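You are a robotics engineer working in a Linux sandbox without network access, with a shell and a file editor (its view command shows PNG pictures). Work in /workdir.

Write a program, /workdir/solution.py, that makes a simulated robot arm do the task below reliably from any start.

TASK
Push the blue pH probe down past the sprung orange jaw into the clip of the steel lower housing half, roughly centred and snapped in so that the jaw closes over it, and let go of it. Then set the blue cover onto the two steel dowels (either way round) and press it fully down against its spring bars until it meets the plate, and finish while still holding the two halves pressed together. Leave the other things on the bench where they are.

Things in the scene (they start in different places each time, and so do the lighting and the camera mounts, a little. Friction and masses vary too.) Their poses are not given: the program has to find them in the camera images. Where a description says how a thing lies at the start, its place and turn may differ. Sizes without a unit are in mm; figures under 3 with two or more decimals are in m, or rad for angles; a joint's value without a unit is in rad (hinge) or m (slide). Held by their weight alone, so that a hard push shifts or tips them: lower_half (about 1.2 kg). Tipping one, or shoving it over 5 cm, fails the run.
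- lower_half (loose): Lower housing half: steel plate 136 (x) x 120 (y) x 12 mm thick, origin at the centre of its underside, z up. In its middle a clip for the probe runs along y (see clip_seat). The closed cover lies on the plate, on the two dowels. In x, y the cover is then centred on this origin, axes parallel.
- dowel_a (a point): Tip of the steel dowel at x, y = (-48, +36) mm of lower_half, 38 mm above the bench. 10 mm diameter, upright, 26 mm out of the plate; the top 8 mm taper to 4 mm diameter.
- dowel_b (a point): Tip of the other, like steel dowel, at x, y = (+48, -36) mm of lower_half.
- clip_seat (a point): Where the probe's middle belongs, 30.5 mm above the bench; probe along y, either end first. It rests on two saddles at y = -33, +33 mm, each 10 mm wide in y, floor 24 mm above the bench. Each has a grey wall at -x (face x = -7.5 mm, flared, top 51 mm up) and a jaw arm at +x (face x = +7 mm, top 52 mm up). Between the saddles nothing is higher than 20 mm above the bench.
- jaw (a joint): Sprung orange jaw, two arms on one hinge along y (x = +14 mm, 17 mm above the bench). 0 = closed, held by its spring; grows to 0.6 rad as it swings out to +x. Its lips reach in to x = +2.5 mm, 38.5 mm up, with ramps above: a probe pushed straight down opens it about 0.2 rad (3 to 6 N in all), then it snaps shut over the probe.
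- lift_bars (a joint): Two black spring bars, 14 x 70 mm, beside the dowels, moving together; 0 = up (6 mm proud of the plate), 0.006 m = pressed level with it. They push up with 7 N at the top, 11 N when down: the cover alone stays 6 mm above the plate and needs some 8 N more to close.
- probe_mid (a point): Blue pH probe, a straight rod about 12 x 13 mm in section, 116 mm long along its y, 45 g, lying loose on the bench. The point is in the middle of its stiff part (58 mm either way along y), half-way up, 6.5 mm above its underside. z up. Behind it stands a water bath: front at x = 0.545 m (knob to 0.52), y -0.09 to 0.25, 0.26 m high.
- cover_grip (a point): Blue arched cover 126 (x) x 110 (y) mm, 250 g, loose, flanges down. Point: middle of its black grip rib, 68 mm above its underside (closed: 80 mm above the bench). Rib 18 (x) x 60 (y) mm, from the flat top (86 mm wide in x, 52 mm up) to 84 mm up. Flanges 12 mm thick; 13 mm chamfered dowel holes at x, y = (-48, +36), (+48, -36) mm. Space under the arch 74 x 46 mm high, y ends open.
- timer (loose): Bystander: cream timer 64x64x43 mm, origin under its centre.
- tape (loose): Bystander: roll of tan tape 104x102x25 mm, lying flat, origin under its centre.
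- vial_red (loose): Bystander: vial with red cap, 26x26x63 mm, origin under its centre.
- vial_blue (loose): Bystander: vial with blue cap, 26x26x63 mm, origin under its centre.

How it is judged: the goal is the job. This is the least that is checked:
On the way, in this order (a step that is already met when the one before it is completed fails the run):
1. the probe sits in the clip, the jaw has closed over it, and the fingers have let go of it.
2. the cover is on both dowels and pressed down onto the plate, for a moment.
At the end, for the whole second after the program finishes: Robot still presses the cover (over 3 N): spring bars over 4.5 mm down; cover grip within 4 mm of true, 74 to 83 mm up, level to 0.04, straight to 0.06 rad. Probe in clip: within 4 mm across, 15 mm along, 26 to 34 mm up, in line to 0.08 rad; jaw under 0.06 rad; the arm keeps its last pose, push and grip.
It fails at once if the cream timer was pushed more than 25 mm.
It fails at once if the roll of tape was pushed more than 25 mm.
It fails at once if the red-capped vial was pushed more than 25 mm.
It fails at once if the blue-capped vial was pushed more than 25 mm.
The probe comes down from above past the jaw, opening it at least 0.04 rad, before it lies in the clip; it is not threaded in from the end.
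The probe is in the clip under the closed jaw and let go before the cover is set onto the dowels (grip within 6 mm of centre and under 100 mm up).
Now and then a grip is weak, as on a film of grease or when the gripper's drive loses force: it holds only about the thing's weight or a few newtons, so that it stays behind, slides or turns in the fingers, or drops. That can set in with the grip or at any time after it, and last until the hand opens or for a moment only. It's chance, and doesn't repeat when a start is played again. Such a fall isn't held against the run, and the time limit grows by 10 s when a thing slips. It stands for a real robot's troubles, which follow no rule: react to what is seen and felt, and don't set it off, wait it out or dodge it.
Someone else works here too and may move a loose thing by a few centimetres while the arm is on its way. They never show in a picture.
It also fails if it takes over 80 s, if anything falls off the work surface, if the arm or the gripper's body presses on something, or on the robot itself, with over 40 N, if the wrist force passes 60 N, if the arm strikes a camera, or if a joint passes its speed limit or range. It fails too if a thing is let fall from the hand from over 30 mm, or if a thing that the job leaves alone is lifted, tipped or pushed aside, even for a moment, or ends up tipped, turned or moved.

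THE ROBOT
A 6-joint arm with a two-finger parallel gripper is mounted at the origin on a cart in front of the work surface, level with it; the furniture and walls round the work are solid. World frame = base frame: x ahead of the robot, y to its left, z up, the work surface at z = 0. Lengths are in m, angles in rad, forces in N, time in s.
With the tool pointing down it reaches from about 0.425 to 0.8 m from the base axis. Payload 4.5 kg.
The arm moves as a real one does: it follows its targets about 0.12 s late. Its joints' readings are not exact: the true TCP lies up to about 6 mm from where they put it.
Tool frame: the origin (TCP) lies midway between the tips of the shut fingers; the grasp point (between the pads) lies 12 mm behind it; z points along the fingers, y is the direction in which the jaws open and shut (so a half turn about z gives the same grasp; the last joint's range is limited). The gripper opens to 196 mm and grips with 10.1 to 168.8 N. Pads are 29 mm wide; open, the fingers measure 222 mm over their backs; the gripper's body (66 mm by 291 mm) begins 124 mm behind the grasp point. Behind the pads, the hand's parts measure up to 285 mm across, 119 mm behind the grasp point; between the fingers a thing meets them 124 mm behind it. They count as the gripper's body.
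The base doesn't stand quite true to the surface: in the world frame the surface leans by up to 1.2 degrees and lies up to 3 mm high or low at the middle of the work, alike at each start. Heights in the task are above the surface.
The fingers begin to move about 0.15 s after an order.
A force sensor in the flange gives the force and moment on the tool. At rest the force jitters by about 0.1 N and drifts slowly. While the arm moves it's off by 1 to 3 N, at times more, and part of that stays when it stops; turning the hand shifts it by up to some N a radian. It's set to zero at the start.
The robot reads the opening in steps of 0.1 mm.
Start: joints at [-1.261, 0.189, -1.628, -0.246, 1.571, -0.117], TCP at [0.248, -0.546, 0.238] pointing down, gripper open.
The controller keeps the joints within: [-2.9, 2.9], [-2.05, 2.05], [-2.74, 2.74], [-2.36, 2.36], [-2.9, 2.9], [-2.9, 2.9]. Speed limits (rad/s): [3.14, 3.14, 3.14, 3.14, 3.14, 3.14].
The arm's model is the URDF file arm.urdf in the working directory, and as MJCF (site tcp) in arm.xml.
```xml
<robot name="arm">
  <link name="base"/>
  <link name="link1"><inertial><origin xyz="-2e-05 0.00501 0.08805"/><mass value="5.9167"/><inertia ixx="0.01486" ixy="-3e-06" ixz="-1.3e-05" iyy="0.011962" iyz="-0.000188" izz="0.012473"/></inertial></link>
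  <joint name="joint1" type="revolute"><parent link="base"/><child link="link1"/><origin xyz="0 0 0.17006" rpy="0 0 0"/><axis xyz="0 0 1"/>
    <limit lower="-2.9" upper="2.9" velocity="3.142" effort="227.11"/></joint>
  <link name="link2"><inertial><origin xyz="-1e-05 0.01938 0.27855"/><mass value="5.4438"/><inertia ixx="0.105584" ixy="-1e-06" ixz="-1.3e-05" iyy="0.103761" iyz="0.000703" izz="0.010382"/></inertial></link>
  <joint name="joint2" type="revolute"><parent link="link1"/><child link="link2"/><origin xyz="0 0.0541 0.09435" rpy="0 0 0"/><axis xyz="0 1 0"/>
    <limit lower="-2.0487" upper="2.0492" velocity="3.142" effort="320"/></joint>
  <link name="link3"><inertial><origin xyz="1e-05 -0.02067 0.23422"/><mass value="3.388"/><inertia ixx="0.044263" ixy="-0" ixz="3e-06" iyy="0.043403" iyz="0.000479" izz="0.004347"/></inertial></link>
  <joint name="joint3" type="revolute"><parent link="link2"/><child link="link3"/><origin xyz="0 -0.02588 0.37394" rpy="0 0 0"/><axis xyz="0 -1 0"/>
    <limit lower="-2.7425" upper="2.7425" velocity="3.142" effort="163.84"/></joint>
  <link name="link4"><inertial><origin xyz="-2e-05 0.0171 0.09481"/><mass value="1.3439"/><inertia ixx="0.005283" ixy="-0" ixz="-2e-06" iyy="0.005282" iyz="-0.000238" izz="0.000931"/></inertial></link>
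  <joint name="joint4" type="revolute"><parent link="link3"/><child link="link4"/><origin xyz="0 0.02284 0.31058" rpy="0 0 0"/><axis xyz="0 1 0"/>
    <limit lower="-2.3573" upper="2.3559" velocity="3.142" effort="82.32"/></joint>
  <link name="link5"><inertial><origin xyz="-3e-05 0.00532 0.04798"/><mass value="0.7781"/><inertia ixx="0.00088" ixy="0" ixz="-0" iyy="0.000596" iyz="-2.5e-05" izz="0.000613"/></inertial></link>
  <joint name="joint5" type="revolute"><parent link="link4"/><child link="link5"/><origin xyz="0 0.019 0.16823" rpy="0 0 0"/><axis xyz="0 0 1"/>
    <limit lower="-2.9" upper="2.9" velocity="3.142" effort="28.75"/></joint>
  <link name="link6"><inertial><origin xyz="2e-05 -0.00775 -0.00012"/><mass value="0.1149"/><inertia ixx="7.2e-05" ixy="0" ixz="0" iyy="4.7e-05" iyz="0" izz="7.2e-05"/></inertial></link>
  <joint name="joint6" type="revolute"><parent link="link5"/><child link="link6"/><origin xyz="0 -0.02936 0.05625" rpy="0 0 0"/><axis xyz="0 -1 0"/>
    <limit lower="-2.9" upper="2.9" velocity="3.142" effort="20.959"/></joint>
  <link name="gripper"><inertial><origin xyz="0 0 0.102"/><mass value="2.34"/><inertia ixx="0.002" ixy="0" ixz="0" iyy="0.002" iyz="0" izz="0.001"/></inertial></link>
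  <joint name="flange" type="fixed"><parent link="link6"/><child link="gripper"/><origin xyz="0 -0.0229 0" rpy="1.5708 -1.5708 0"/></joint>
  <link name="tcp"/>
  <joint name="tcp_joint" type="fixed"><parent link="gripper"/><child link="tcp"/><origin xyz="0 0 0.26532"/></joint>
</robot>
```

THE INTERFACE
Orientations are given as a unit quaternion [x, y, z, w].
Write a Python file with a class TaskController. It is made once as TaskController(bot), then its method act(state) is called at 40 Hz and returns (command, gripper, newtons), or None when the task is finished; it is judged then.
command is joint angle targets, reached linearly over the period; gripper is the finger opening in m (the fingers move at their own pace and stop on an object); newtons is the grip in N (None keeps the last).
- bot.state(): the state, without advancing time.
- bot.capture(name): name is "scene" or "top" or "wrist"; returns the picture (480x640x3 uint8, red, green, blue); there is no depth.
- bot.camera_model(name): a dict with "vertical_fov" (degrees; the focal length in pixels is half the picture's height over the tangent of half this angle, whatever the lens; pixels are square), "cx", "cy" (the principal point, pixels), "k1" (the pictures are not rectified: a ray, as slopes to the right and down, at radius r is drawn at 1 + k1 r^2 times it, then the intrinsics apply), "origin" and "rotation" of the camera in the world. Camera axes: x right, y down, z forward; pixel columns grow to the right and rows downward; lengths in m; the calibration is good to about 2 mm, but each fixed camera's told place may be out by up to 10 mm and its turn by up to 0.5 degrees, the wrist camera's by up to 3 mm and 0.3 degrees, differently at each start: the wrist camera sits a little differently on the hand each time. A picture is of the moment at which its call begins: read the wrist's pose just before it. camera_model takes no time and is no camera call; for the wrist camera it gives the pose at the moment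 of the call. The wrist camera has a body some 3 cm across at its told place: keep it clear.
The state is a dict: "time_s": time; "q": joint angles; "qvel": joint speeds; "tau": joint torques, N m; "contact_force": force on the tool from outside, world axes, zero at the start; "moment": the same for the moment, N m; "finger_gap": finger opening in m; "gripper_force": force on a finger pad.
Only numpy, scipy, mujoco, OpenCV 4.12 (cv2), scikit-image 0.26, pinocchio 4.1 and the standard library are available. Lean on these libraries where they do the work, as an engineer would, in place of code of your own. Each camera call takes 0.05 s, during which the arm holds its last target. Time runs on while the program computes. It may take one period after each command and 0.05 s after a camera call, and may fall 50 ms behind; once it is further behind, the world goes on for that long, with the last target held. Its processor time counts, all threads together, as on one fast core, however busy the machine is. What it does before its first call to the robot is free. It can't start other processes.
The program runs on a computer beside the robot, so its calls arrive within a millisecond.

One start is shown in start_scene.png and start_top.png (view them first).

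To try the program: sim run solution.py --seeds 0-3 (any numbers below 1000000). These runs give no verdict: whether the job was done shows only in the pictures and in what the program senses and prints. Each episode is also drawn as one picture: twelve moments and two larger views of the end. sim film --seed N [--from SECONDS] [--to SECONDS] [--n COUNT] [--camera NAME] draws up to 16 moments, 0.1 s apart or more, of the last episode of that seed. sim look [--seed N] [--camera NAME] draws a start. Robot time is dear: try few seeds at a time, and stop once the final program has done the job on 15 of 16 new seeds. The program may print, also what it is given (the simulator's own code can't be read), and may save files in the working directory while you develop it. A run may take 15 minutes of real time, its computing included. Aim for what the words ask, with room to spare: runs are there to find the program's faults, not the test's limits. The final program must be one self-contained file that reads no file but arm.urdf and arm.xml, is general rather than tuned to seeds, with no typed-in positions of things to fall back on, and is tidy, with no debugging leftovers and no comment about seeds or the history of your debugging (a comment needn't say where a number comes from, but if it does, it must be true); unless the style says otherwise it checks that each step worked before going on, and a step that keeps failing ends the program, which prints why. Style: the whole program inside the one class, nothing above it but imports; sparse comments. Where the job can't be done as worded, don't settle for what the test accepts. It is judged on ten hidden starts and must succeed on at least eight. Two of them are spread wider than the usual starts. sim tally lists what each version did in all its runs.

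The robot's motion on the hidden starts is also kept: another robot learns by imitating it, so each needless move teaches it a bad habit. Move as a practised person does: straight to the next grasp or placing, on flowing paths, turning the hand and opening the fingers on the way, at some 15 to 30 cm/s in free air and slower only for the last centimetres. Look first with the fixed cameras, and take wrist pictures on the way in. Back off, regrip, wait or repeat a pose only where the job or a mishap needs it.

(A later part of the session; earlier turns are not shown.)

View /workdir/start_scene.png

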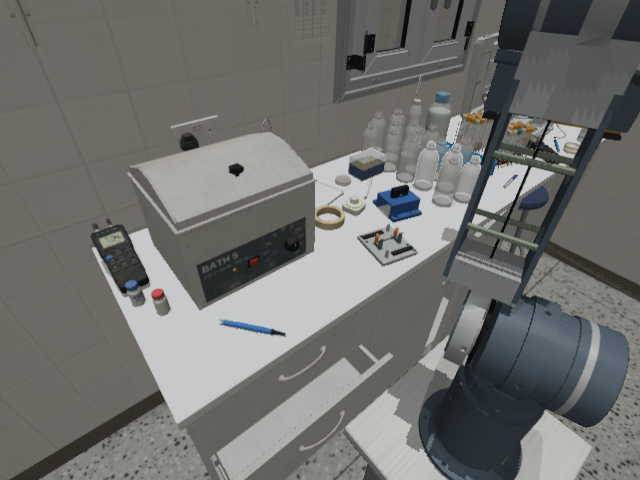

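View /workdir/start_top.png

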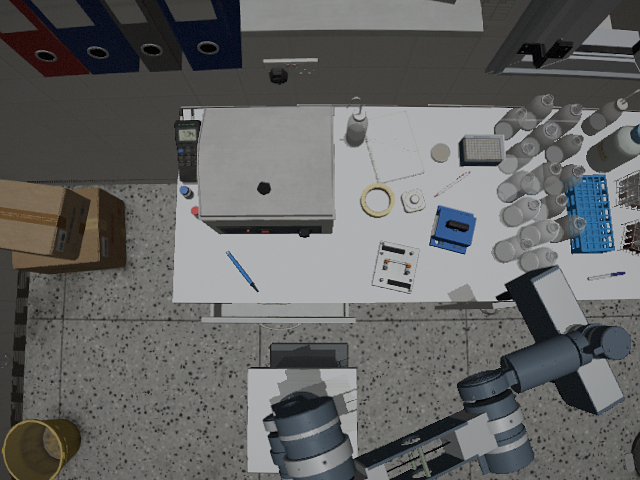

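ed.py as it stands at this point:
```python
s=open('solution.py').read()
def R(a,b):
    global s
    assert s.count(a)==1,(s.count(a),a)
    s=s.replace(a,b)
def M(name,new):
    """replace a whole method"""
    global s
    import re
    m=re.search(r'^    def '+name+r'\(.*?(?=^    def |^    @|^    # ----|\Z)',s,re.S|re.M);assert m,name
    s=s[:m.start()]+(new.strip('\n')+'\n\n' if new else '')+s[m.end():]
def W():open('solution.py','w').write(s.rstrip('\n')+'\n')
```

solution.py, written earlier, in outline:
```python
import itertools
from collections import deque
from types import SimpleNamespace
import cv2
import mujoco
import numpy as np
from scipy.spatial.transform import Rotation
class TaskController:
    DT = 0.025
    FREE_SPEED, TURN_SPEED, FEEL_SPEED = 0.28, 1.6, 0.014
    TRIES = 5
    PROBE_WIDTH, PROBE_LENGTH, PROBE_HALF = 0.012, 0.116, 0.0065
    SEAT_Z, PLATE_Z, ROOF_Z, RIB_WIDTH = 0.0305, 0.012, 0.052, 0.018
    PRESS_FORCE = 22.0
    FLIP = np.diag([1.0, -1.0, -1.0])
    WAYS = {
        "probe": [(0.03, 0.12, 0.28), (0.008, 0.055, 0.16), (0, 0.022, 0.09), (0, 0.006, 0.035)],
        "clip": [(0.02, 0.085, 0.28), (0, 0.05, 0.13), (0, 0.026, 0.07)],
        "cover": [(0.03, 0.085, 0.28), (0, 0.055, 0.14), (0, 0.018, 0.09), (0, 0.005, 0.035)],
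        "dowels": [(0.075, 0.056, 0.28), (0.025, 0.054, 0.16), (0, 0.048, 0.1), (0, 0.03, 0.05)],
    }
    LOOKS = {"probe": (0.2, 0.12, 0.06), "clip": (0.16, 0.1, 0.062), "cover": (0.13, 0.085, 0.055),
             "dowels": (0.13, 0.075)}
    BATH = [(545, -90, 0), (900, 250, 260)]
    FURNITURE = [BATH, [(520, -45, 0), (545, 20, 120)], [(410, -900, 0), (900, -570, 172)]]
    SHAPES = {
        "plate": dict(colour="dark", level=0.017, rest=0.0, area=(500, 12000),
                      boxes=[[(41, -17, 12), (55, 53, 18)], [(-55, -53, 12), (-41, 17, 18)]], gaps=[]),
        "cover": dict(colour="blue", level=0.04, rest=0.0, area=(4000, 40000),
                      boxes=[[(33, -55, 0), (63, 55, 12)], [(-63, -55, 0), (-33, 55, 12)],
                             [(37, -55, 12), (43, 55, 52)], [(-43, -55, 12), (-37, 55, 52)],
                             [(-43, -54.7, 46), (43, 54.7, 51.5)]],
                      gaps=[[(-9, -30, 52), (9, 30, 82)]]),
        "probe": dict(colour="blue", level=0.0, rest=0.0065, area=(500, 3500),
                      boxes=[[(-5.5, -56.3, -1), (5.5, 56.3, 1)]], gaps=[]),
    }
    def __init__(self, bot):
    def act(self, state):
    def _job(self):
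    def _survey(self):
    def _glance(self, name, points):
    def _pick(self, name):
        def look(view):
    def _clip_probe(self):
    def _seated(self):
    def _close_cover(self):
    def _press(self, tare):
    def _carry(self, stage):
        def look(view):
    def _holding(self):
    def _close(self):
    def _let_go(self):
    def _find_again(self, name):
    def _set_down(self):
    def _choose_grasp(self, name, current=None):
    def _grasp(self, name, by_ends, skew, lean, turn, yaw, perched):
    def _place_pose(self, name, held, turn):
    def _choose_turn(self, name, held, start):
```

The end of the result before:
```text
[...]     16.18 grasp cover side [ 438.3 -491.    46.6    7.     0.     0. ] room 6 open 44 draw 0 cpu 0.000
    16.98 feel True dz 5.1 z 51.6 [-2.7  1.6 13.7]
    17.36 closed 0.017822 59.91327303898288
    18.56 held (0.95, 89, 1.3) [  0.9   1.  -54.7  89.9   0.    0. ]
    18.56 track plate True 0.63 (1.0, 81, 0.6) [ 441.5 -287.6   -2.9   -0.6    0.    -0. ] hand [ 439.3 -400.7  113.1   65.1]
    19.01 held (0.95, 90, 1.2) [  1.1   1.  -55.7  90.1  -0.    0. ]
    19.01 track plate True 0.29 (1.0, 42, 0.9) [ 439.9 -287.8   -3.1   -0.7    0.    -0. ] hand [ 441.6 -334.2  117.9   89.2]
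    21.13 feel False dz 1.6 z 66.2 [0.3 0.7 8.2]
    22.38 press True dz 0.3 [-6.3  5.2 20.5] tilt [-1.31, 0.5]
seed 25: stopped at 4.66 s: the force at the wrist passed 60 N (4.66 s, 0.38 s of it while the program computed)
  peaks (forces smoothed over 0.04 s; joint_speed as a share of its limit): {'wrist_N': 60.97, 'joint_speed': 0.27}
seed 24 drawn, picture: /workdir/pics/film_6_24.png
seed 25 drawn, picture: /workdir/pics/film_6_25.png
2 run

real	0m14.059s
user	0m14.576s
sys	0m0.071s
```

```bash
cd /workdir; python plot.py 1 4 10; python - <<'E'
import pickle,cv2,numpy as np
o=[]
for r,ts in [(1,[7.1,9.2,10.6,11.05]),(2,[6.9,7.8,8.2,12.3])]:
    D=pickle.load(open(f'd/r{r}.pkl','rb'))
    for t in ts:
        p=min(D['pics'],key=lambda p:abs(p[2]['time_s']-t));o.append(cv2.resize(p[0][70:310,180:420],None,fx=2,fy=2,interpolation=cv2.INTER_CUBIC))
cv2.imwrite('m.png',np.vstack([np.hstack(o[:4]),np.hstack(o[4:])])[...,::-1])
E
sim film --seed 25 --from 3.2 --to 4.66 --n 6 --camera wrist
```

View /workdir/m.png

View /workdir/p.png

View /workdir/pics/film_6_25.png

```text
picture: /workdir/pics/part_0_25.png
```

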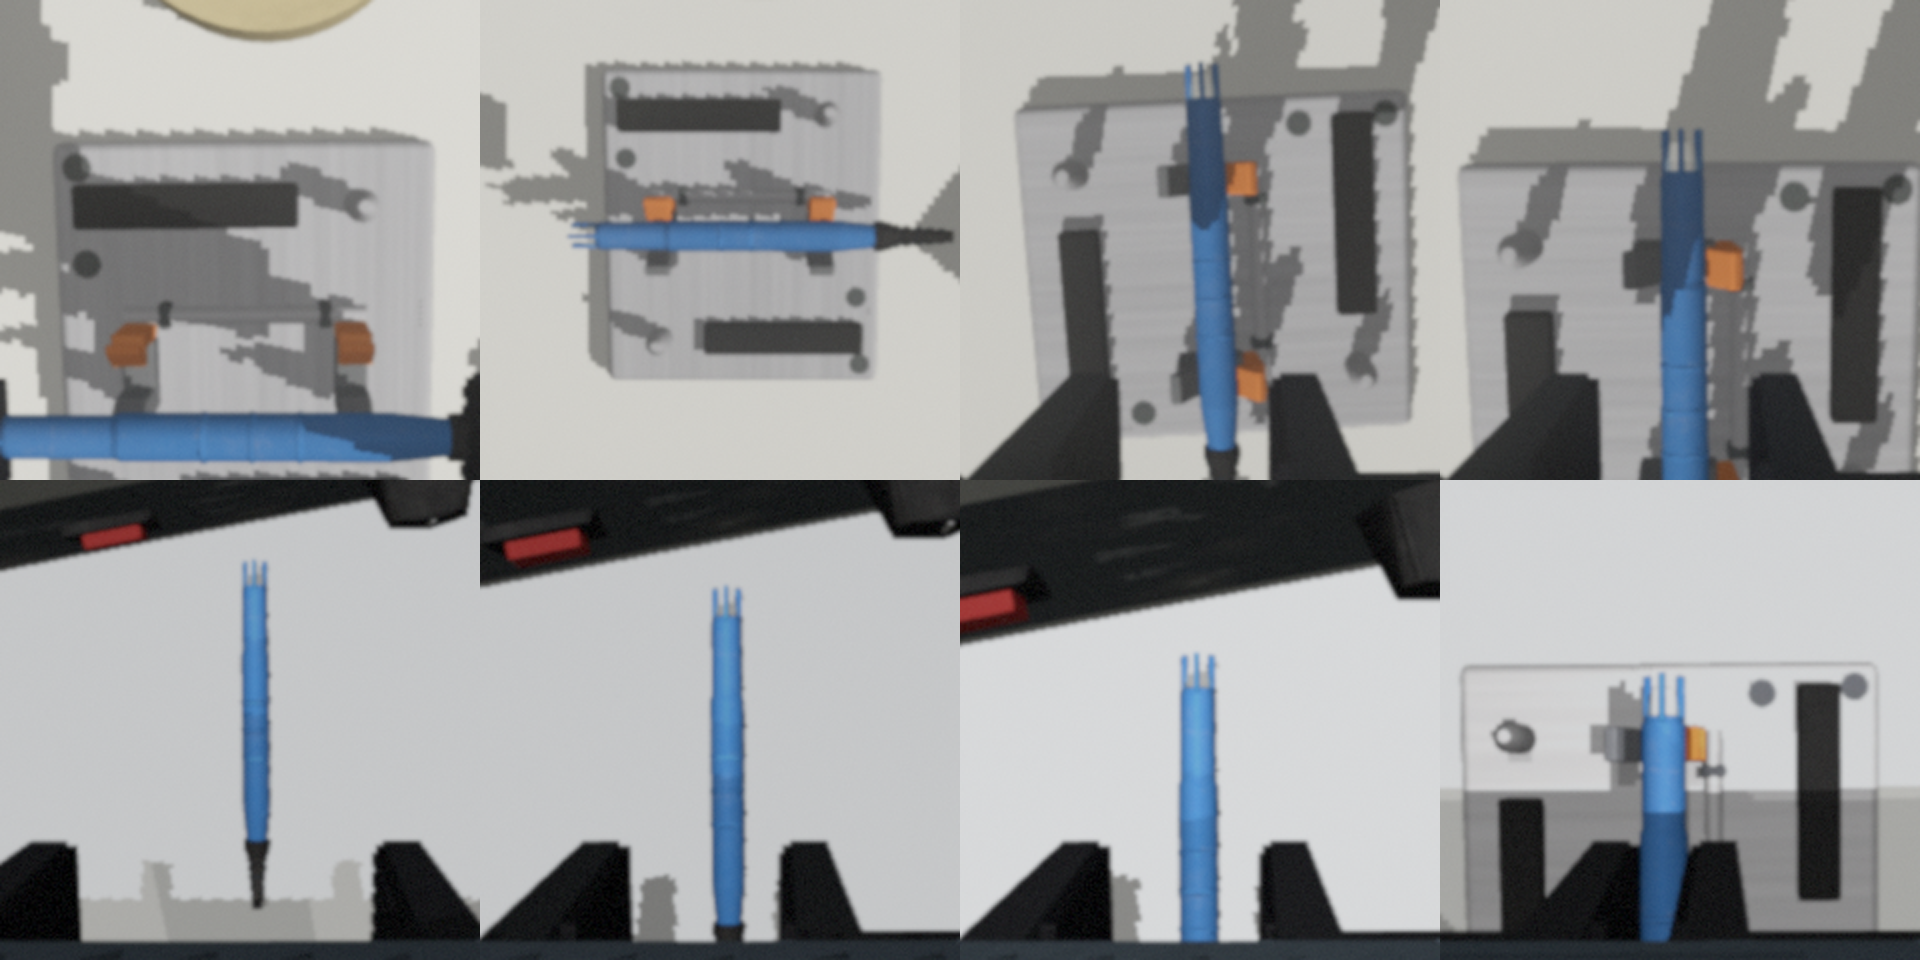

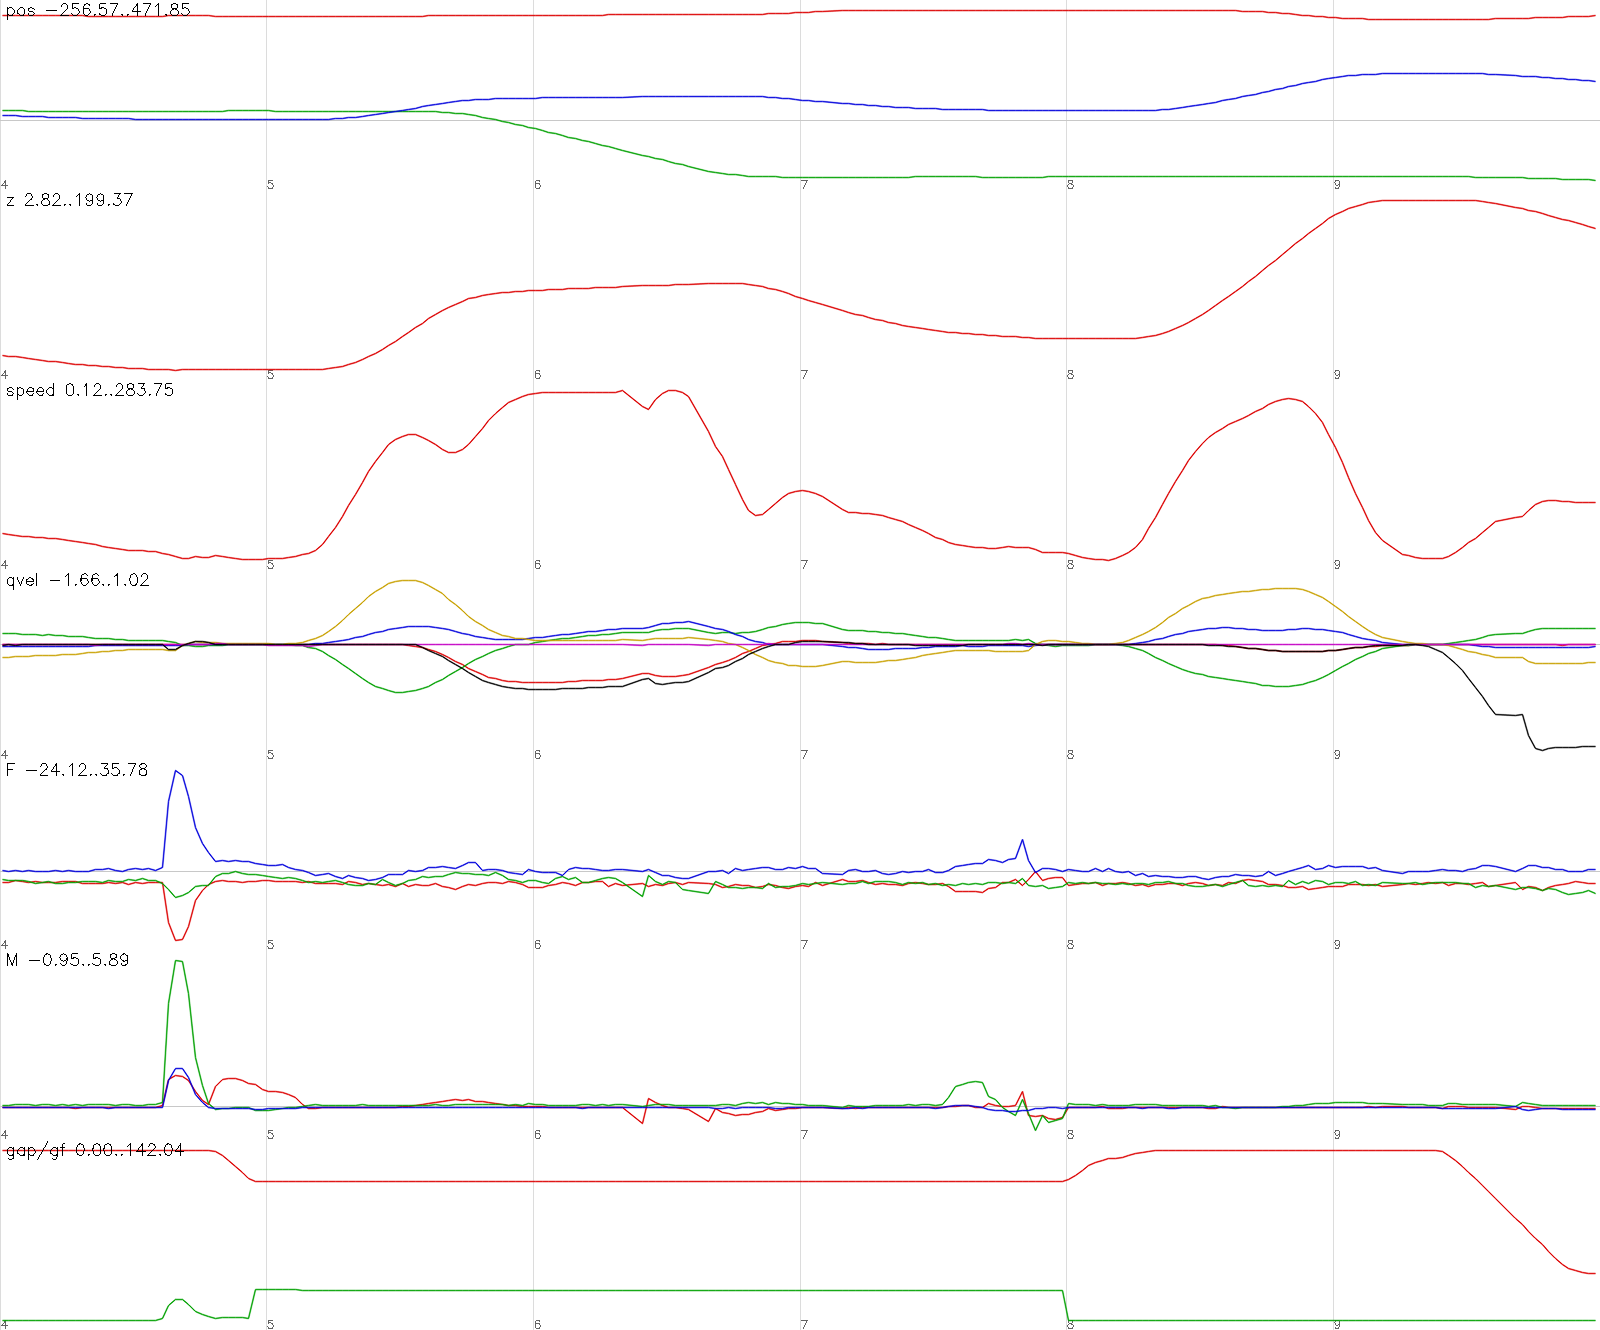

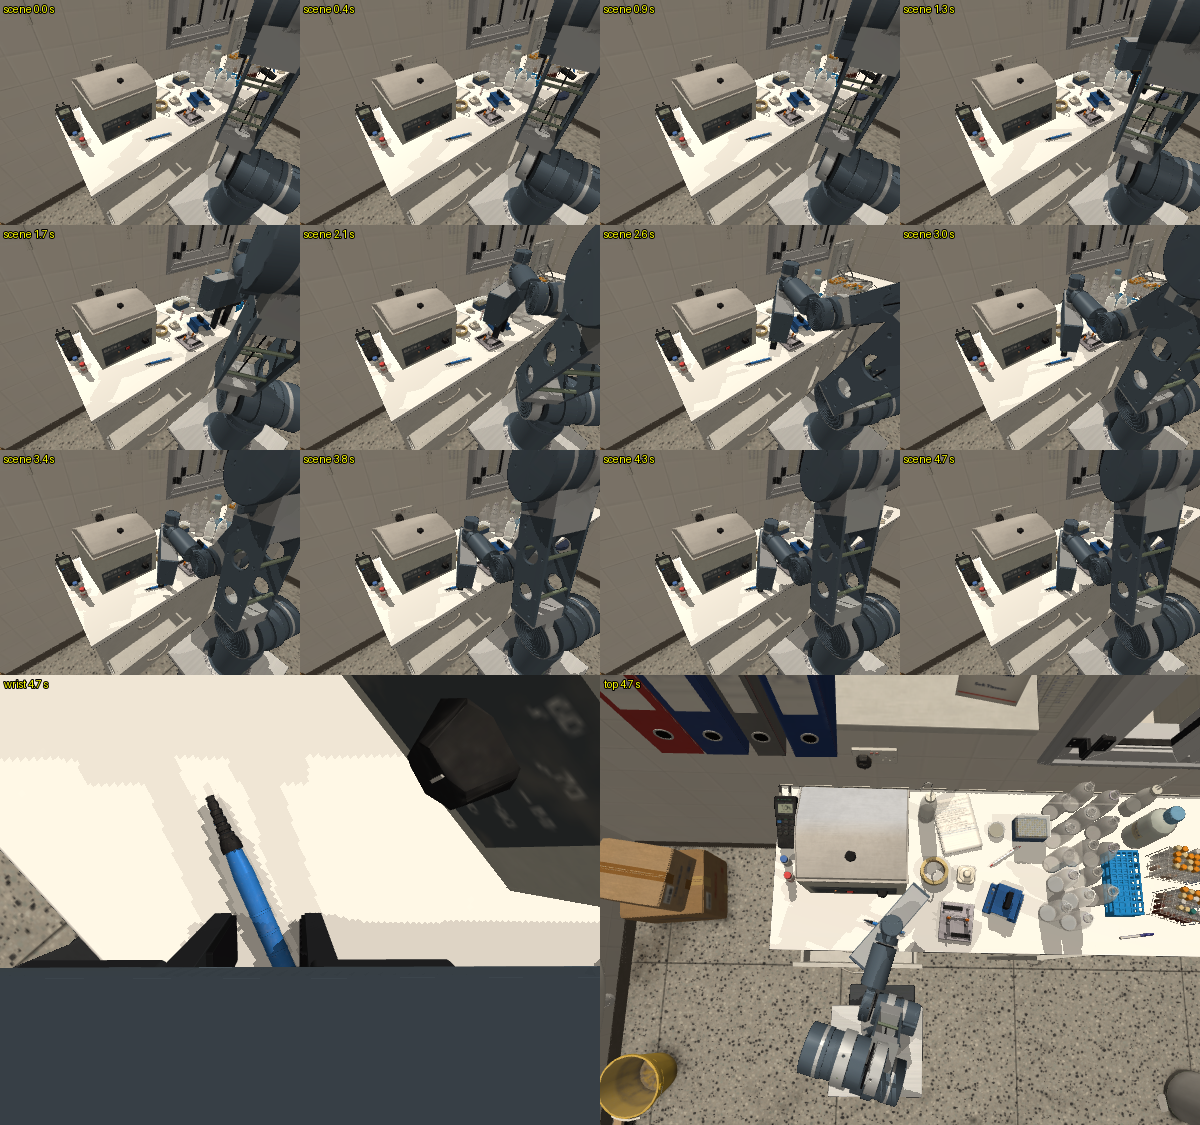

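```bash
cd /workdir; cat > rp.py <<'E'
import pickle,time,sys,cv2,numpy as np
from types import SimpleNamespace as NS
from solution import TaskController as T
np.set_printoptions(precision=1,suppress=True,linewidth=170)
class Bot:
    def camera_model(s,n):return s.p[1]
    def capture(s,n):return s.p[0]
    def state(s):return s.p[2]
def load(r):
    D=pickle.load(open(f'd/r{r}.pkl','rb'));b=Bot();c=T(b);P=[p for p in D['pics'] if p[3]=='wrist'];b.p=P[0];c._calibrate_mount(c._picture('wrist'));return D,b,c,P
def F(c,f):p=c._pose(f);return np.r_[p[:3]*1e3,np.degrees(p[3:])]
E
cat > t4.py <<'E'
from rp import *
o=[]
for r in (0,1,2):
    D,b,c,P=load(r);print(r,F(c,c.mount_fix))
    for p in P[:4]:
        b.p=p;c.mount_fix=np.eye(4);c._calibrate_mount(c._picture('wrist'));v=c._picture('wrist');print('  gap',round(v.gap*1e3,1),F(c,c.mount_fix))
        if p is P[0] or p is P[2]:
            sh=c._shape(c._finger_boxes(v.gap,45),[],.0015,colour='dark');cl=np.ones_like(v.open)
            Pt,N,px=c._outline(sh,v,cl,v.hand);e,ok=c._edge_offsets(v,'dark',cl,px,N,4)
            im=cv2.resize((255*(p[0]/255)**.6).astype(np.uint8),None,fx=4,fy=4,interpolation=cv2.INTER_CUBIC)
            for q,nn,ee,k in zip(px,N,e,ok):
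                cv2.circle(im,tuple(((q+.5)*4).astype(int)),1,(255,0,0),-1)
                if k:cv2.circle(im,tuple(((q+nn*ee+.5)*4).astype(int)),1,(0,255,0),-1)
            for side in(px[:,0]<300,px[:,0]>300):
                m=(px[side].mean(0)*4).astype(int);x=max(0,m[0]-230);o.append(im[m[1]-120:m[1]+160,x:x+460])
cv2.imwrite('m.png',np.vstack([np.hstack(o[i:i+4]) for i in range(0,12,4)])[...,::-1])
E
python t4.py
```

View /workdir/m.png

```text
0 [-1.6  2.6 -2.6  0.2  0.   0. ]
  gap 196.4 [-1.6  2.6 -2.6  0.2  0.   0. ]
  gap 142.0 [-2.2  2.6 -2.5  0.1  0.   0. ]
  gap 142.0 [-2.1  2.6 -3.1  0.   0.   0. ]
  gap 142.0 [-2.2  2.7 -2.2  0.1  0.   0. ]
1 [ 0.6  1.8 -3.8  0.1  0.   0. ]
  gap 196.4 [ 0.6  1.8 -3.8  0.1  0.   0. ]
  gap 142.0 [ 0.   1.9 -4.  -0.2  0.  -0. ]
  gap 142.0 [ 0.3  1.8 -4.6 -0.   0.  -0. ]
  gap 142.0 [ 0.3  1.9 -4.4 -0.1  0.  -0. ]
2 [-2.1 -0.6 -2.8 -0.1  0.  -0. ]
  gap 196.4 [-2.1 -0.6 -2.8 -0.1  0.  -0. ]
  gap 75.2 [-2.8 -0.7 -4.2 -0.1  0.  -0. ]
  gap 75.2 [-2.8 -0.6 -4.7  0.   0.  -0. ]
  gap 75.2 [-2.7 -0.6 -5.  -0.1  0.  -0. ]
```

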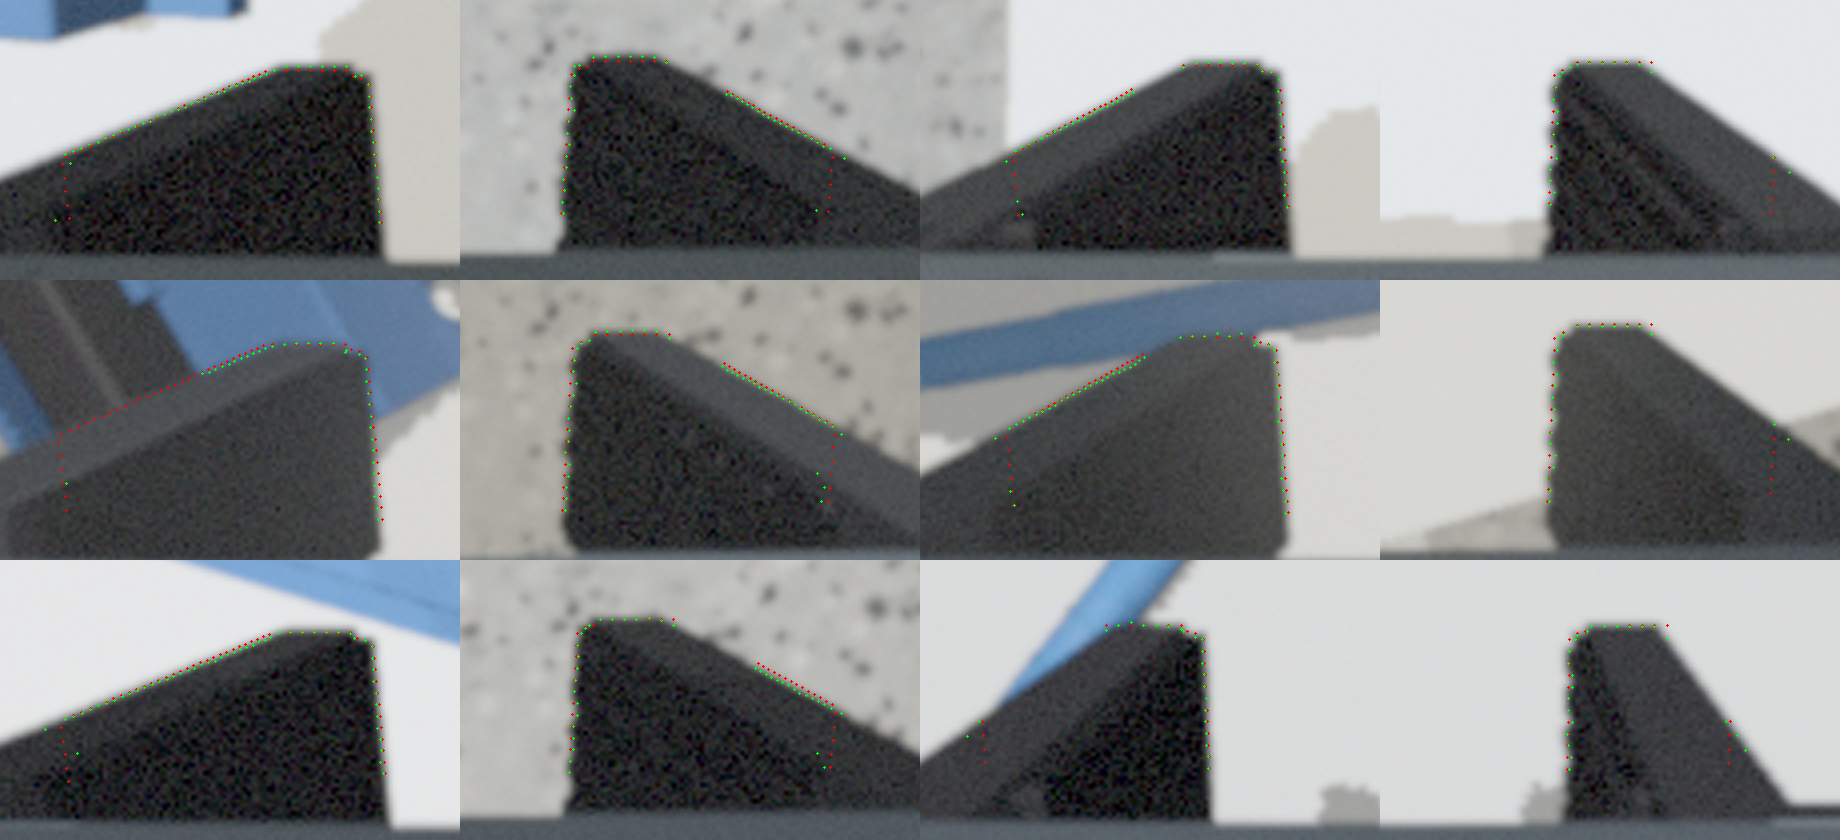

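```bash
cd /workdir; python - <<'E'
from ed import *
R('''        is_blue = blue - red > 0.08 * (blue + red) + 6
''','''        blueness = blue - red
        if view.wrist:
            # The opening removes the thin guard prongs beyond the probe's stiff part.
            blueness = cv2.morphologyEx(blueness, cv2.MORPH_OPEN, cv2.getStructuringElement(cv2.MORPH_ELLIPSE, (7, 7)))
        is_blue = blueness > 0.08 * (blue + red) + 6
''')
R('''{"blue": blue - red, "dark": -np.log(grey + 25)}''','''{"blue": blueness, "dark": -grey, "red": red - blue}''')
M('_edge_offsets','''
    def _edge_offsets(self, view, colour, clear, pixels, normals, search):
        """Distance along each normal to where the colour ends, and whether it does."""
        offsets = np.arange(-search - 2, search + 2.25, 0.5)
        lines = pixels[:, None] + normals[:, None] * offsets[:, None]
        level = self._sample(view.levels[colour], lines, cv2.INTER_LINEAR)
        mask, clear = self._sample(view.masks[colour], lines), self._sample(clear, lines)
        before, drop, after = (level[:, i:i - 8] - level[:, i + 4:i - 4] for i in (1, 2, 3))
        strength = drop / (25 - level[:, 4:-4]) if colour == "dark" else drop * (mask[:, :-8] > mask[:, 8:])
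        strength = strength * ((drop >= before) & (drop > after)) * clear[:, :-8] * clear[:, 8:]
        best = np.arange(len(pixels)), np.argmax(strength / (1 + (offsets[4:-4] / search) ** 2), axis=1)
        between = 0.25 * (after - before) / np.maximum(2 * drop - before - after, 1e-3)
        return (offsets[4:-4] + between)[best], strength[best] > 0.12
''')
R("np.r_[spread, 1.0]","np.r_[spread, shape.blur]")
R('level=0.017, rest=0.0,','level=0.017, rest=0.0, blur=0.1,')
R('level=0.04, rest=0.0,','level=0.04, rest=0.0, blur=0.1,')
R('level=0.0, rest=0.0065,','level=0.0, rest=0.0065, blur=0.5,')
R('0.0015, colour="dark")','0.0015, colour="dark", blur=0.05)')
R("(15.5, half + 2, half + 13)","(15.5, half + 2, half + 12.5)")
W()
E
cat > t5.py <<'E'
from rp import *
for r in map(int,sys.argv[1:]):
    D,b,c,P=load(r);print('run',r,F(c,c.mount_fix),[e for e in D['ev'] if 'feel' in e or 'press' in e])
    for p in P[1:]:
        t=p[2]['time_s'];b.p=p;v=c._picture('wrist');c.things={k:x.copy() for k,x in p[4].items()};c.held=p[5] and NS(name=p[5][0],frame=p[5][1].copy())
        ev=[e.split() for e in D['ev'] if abs(float(e.split()[0])-t)<.03]
        if c.held:
            c.grasp=NS(by_ends=abs(c.held.frame[1,1])>.7);c._track_held(v);print(f'  {t:.2f} held',F(c,c.held.frame))
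        for n in {e[2] for e in ev if e[1]=='track'}:
            c.height_doubt[n]=.02;t0=time.process_time();ok=c._track(n,v);print(f'  {t:.2f}',n,ok,F(c,c.things[n])[:4],round(c.height_doubt[n]*1e3,1),'hand',F(c,v.hand)[:4],round(time.process_time()-t0,3))
        if r==1 and t>12:break
E
python t5.py 0 1 2
```

```text
run 0 [-2.   2.6 -1.9  0.2  0.   0. ] ['5.57 feel True dz -2.8 z 7.8 [-5.  -4.2  3.2]', '10.34 feel True dz 2.3 z 29.7 [-6.8 -0.6 10.9]', '13.82 feel True dz 3.8 z 50.7 [ 1.4 -4.8  3.7]', '17.57 feel False dz 1.8 z 66.9 [-3.5 -1.9  6.9]', '19.24 press True dz -0.5 [-5.  6. 21.] [0.96, 2.77, 0.13]']
  3.12 probe True [522.8 220.4  10.3 175.9] 3.3 hand [455.9 114.6 143.  -14.8] 0.015
  3.59 probe True [522.  220.7  10.9 176. ] 2.7 hand [492.6 218.5 122.7  -5.5] 0.015
  4.04 probe True [522.3 221.    9.7 176. ] 1.9 hand [513.  221.7  65.6  -4. ] 0.015
  8.04 held [   1.5   -0.     0.6 -180.4  -20.1    0.1]
  8.04 plate True [ 482.1 -265.2  -12.3 -189.8] 3.7 hand [ 443.6 -155.   136.3   -4.9] 0.015
  8.39 held [   1.6   -0.     0.5 -180.2  -20.1    0.1]
  8.39 plate True [ 482.4 -263.2  -11.  -189.9] 3.3 hand [ 447.5 -227.8  114.3   -6.4] 0.015
  8.79 held [   1.6   -0.     0.5 -180.4  -20.1    0.1]
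  8.79 plate True [ 482.2 -262.6   -9.5 -189.7] 2.7 hand [ 472.3 -262.4   86.8   -9.6] 0.014
  12.02 plate True [ 480.6 -261.2   -3.4 -189.7] 1.3 hand [ 518.2 -383.   125.2   60. ] 0.014
  12.02 probe True [ 481.3 -261.5   30.3 -189.2] 2.4 hand [ 518.2 -383.   125.2   60. ] 0.014
  12.09 cover True [ 533.1 -451.9    5.1   21.4] 18.8 hand [ 522.  -395.1  126.8   67. ] 0.015
  12.19 cover True [ 533.6 -452.2   -3.8   21.4] 3.4 hand [ 525.8 -406.8  128.5   73.8] 0.015
  12.92 cover True [ 533.5 -452.3   -6.6   21.2] 1.2 hand [ 536.7 -460.1  110.9  111.3] 0.016
  15.22 held [  0.3   1.  -56.8 -90.1  -0.    0. ]
  15.22 plate True [ 479.6 -262.1   -4.1 -189.5] 1.2 hand [ 477.7 -348.2  118.4   84.7] 0.015
  15.42 held [  0.2   1.  -56.8 -90.   -0.    0. ]
  15.42 plate True [ 479.3 -262.5   -3.9 -189.4] 1.5 hand [ 473.1 -311.8  119.    80.8] 0.015
run 1 [ 0.5  1.8 -4.   0.   0.   0. ] ['4.63 feel True dz 2.4 z 2.9 [-18.   -6.5  24.8]', '7.83 feel True dz 19.9 z 40.5 [-5.  -2.4 11.4]', '12.16 feel True dz 11.8 z 18.8 [-2.  -9.8  7.8]', '15.91 feel True dz 11.9 z 19.2 [ -1.6 -10.3   4.4]', '19.63 feel True dz 11.9 z 19.2 [ -1.1 -10.9   4.1]', '23.38 feel True dz 11.3 z 18.7 [-3.6 -9.4  9.9]']
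  1.41 plate True [ 474.1 -254.1   -5.    -0.6] 2.0 hand [ 300.3 -390.5  206.9  -49.2] 0.016
  2.56 probe True [447.6  43.    1.6 172.6] 3.4 hand [400.8 -90.5 146.1 -17.5] 0.014
  3.11 probe True [445.8  38.6   6.3 172.5] 2.5 hand [425.1  36.6 112.4  -7.2] 0.015
  3.56 probe True [446.   38.6   7.2 172.6] 1.8 hand [438.9  40.7  54.1  -7.4] 0.014
  6.33 held [   1.     0.     6.5 -179.6    0.    -0. ]
  6.33 plate True [ 470.4 -243.8   -2.8   -0.2] 1.2 hand [ 451.  -128.6   99.    -3.5] 0.015
  6.58 held [   1.1    0.     6.5 -179.6    0.    -0. ]
  6.58 plate True [ 471.2 -243.7   -6.7    0.1] 2.4 hand [ 452.7 -198.2  102.    -1.9] 0.015
  7.08 held [   1.2    0.     6.5 -179.5    0.    -0. ]
  7.08 plate True [ 471.6 -243.3   -6.1    0.2] 2.1 hand [ 464.8 -243.9   78.2   -0.4] 0.014
  9.18 plate True [ 471.4 -243.    -3.5   -0.3] 1.4 hand [ 431.6 -242.3  198.4   -0.1] 0.015
  9.18 probe True [ 470.2 -241.6   43.9 -180.3] 2.7 hand [ 431.6 -242.3  198.4   -0.1] 0.014
  9.61 probe True [ 470.  -241.6   41.5   -0.3] 2.8 hand [ 433.4 -245.3  195.6    6.6] 0.014
  10.58 probe True [ 469.4 -240.8   41.3   -0.5] 2.3 hand [ 466.5 -271.6  114.2   87.2] 0.015
  11.01 probe True [ 469.  -241.    37.6   -0.5] 11.1 hand [ 467.7 -250.    56.6   89.7] 0.015
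  11.23 probe True [ 469.  -241.1   38.    -0.4] 10.4 hand [ 467.7 -244.2   43.7   89.6] 0.014
  13.38 plate True [ 470.4 -242.5   -3.3   -0.1] 1.4 hand [ 467.8 -269.3  197.7   89.5] 0.014
  13.38 probe True [ 468.9 -241.8   36.1   -0.2] 3.7 hand [ 467.8 -269.3  197.7   89.5] 0.015
run 2 [-2.3 -0.6 -2.5 -0.1  0.  -0. ] ['4.81 feel True dz 3.8 z 4.4 [-9.3 -3.1 15.6]', '9.58 feel True dz -2.2 z 4.5 [-3.8 -2.6  9.5]', '13.63 feel True dz 4.3 z 27.0 [ 1.6  0.3 10.3]', '16.98 feel True dz 5.1 z 51.6 [-2.7  1.6 13.7]', '21.13 feel False dz 1.6 z 66.2 [0.3 0.7 8.2]', '22.38 press True dz 0.3 [-6.3  5.2 20.5] tilt [-1.31, 0.5]']
  1.41 plate True [ 443.3 -290.3   -6.8   -1.1] 1.5 hand [ 305.8 -369.7  207.7  -49.9] 0.015
  2.78 probe True [467.5  71.   -0.6  32.6] 16.4 hand [423.7  -8.5 144.7 -18.1] 0.015
  3.38 probe True [465.8  69.3   2.   33.2] 15.7 hand [448.9  72.3 115.  -11.1] 0.014
  3.83 probe True [465.5  69.8   1.6  32.9] 13.5 hand [463.4  62.7  55.4 -11.3] 0.015
  6.86 plate False [ 442.9 -291.1   -4.5   -0.9] 20.0 hand [432.8  69.  198.2 -11.3] 0.015
  6.86 probe False [471.1  61.6   8.8  32.9] 20.0 hand [432.8  69.  198.2 -11.3] 0.017
  6.93 probe True [463.6  62.8   6.8  78.7] 4.7 hand [431.8  69.1 199.4 -11.3] 0.016
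  7.78 probe True [465.1  62.8   1.8  78.7] 15.6 hand [439.2  67.7 118.5 -11.3] 0.016
  8.18 probe True [464.6  63.3   1.6  78.7] 13.7 hand [462.7  63.2  62.1 -11.4] 0.016
  11.51 held [-8.2  0.2  5.5 90.   0.   8. ]
  11.51 plate False [ 442.9 -291.1   -4.5   -0.9] 20.0 hand [ 454.7 -166.9  102.5   49.9] 0.014
  11.81 held [ 1.7  0.3  4.1 89.8  0.   8. ]
  11.81 plate False [ 442.9 -291.1   -4.5   -0.9] 20.0 hand [ 448.1 -249.6  105.5   72.4] 0.016
  12.28 held [ 1.8  0.2  4.1 89.8  0.   8. ]
  12.28 plate True [ 439.3 -287.7   -3.7   -0.7] 1.2 hand [ 442.5 -296.4   79.4   88.9] 0.015
  14.88 plate True [ 441.  -287.7   -4.1   -0.7] 1.2 hand [ 427.6 -355.9  119.2   59.5] 0.019
  14.88 probe True [ 441.8 -297.    29.8 -180.7] 2.1 hand [ 427.6 -355.9  119.2   59.5] 0.016
  14.98 cover False [ 434.9 -475.6    0.    96. ] 20.0 hand [ 423.8 -376.9  122.5   50.5] 0.014
  15.61 cover True [ 438.3 -491.2   -6.9   97.1] 1.2 hand [ 412.8 -474.1  131.4    7.9] 0.018
  16.18 cover True [ 437.9 -491.    -6.5   97.1] 1.2 hand [ 436.4 -489.2   98.2    6.9] 0.018
  18.56 held [ -0.    1.1 -57.1  90.    0.    0. ]
  18.56 plate True [ 441.5 -287.6   -3.7   -0.3] 1.3 hand [ 439.3 -400.7  113.1   65.1] 0.017
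  19.01 held [  0.6   1.1 -57.5  90.    0.    0. ]
  19.01 plate False [ 441.5 -287.6   -2.9   -0.6] 20.0 hand [ 441.6 -334.2  117.9   89.2] 0.017
```

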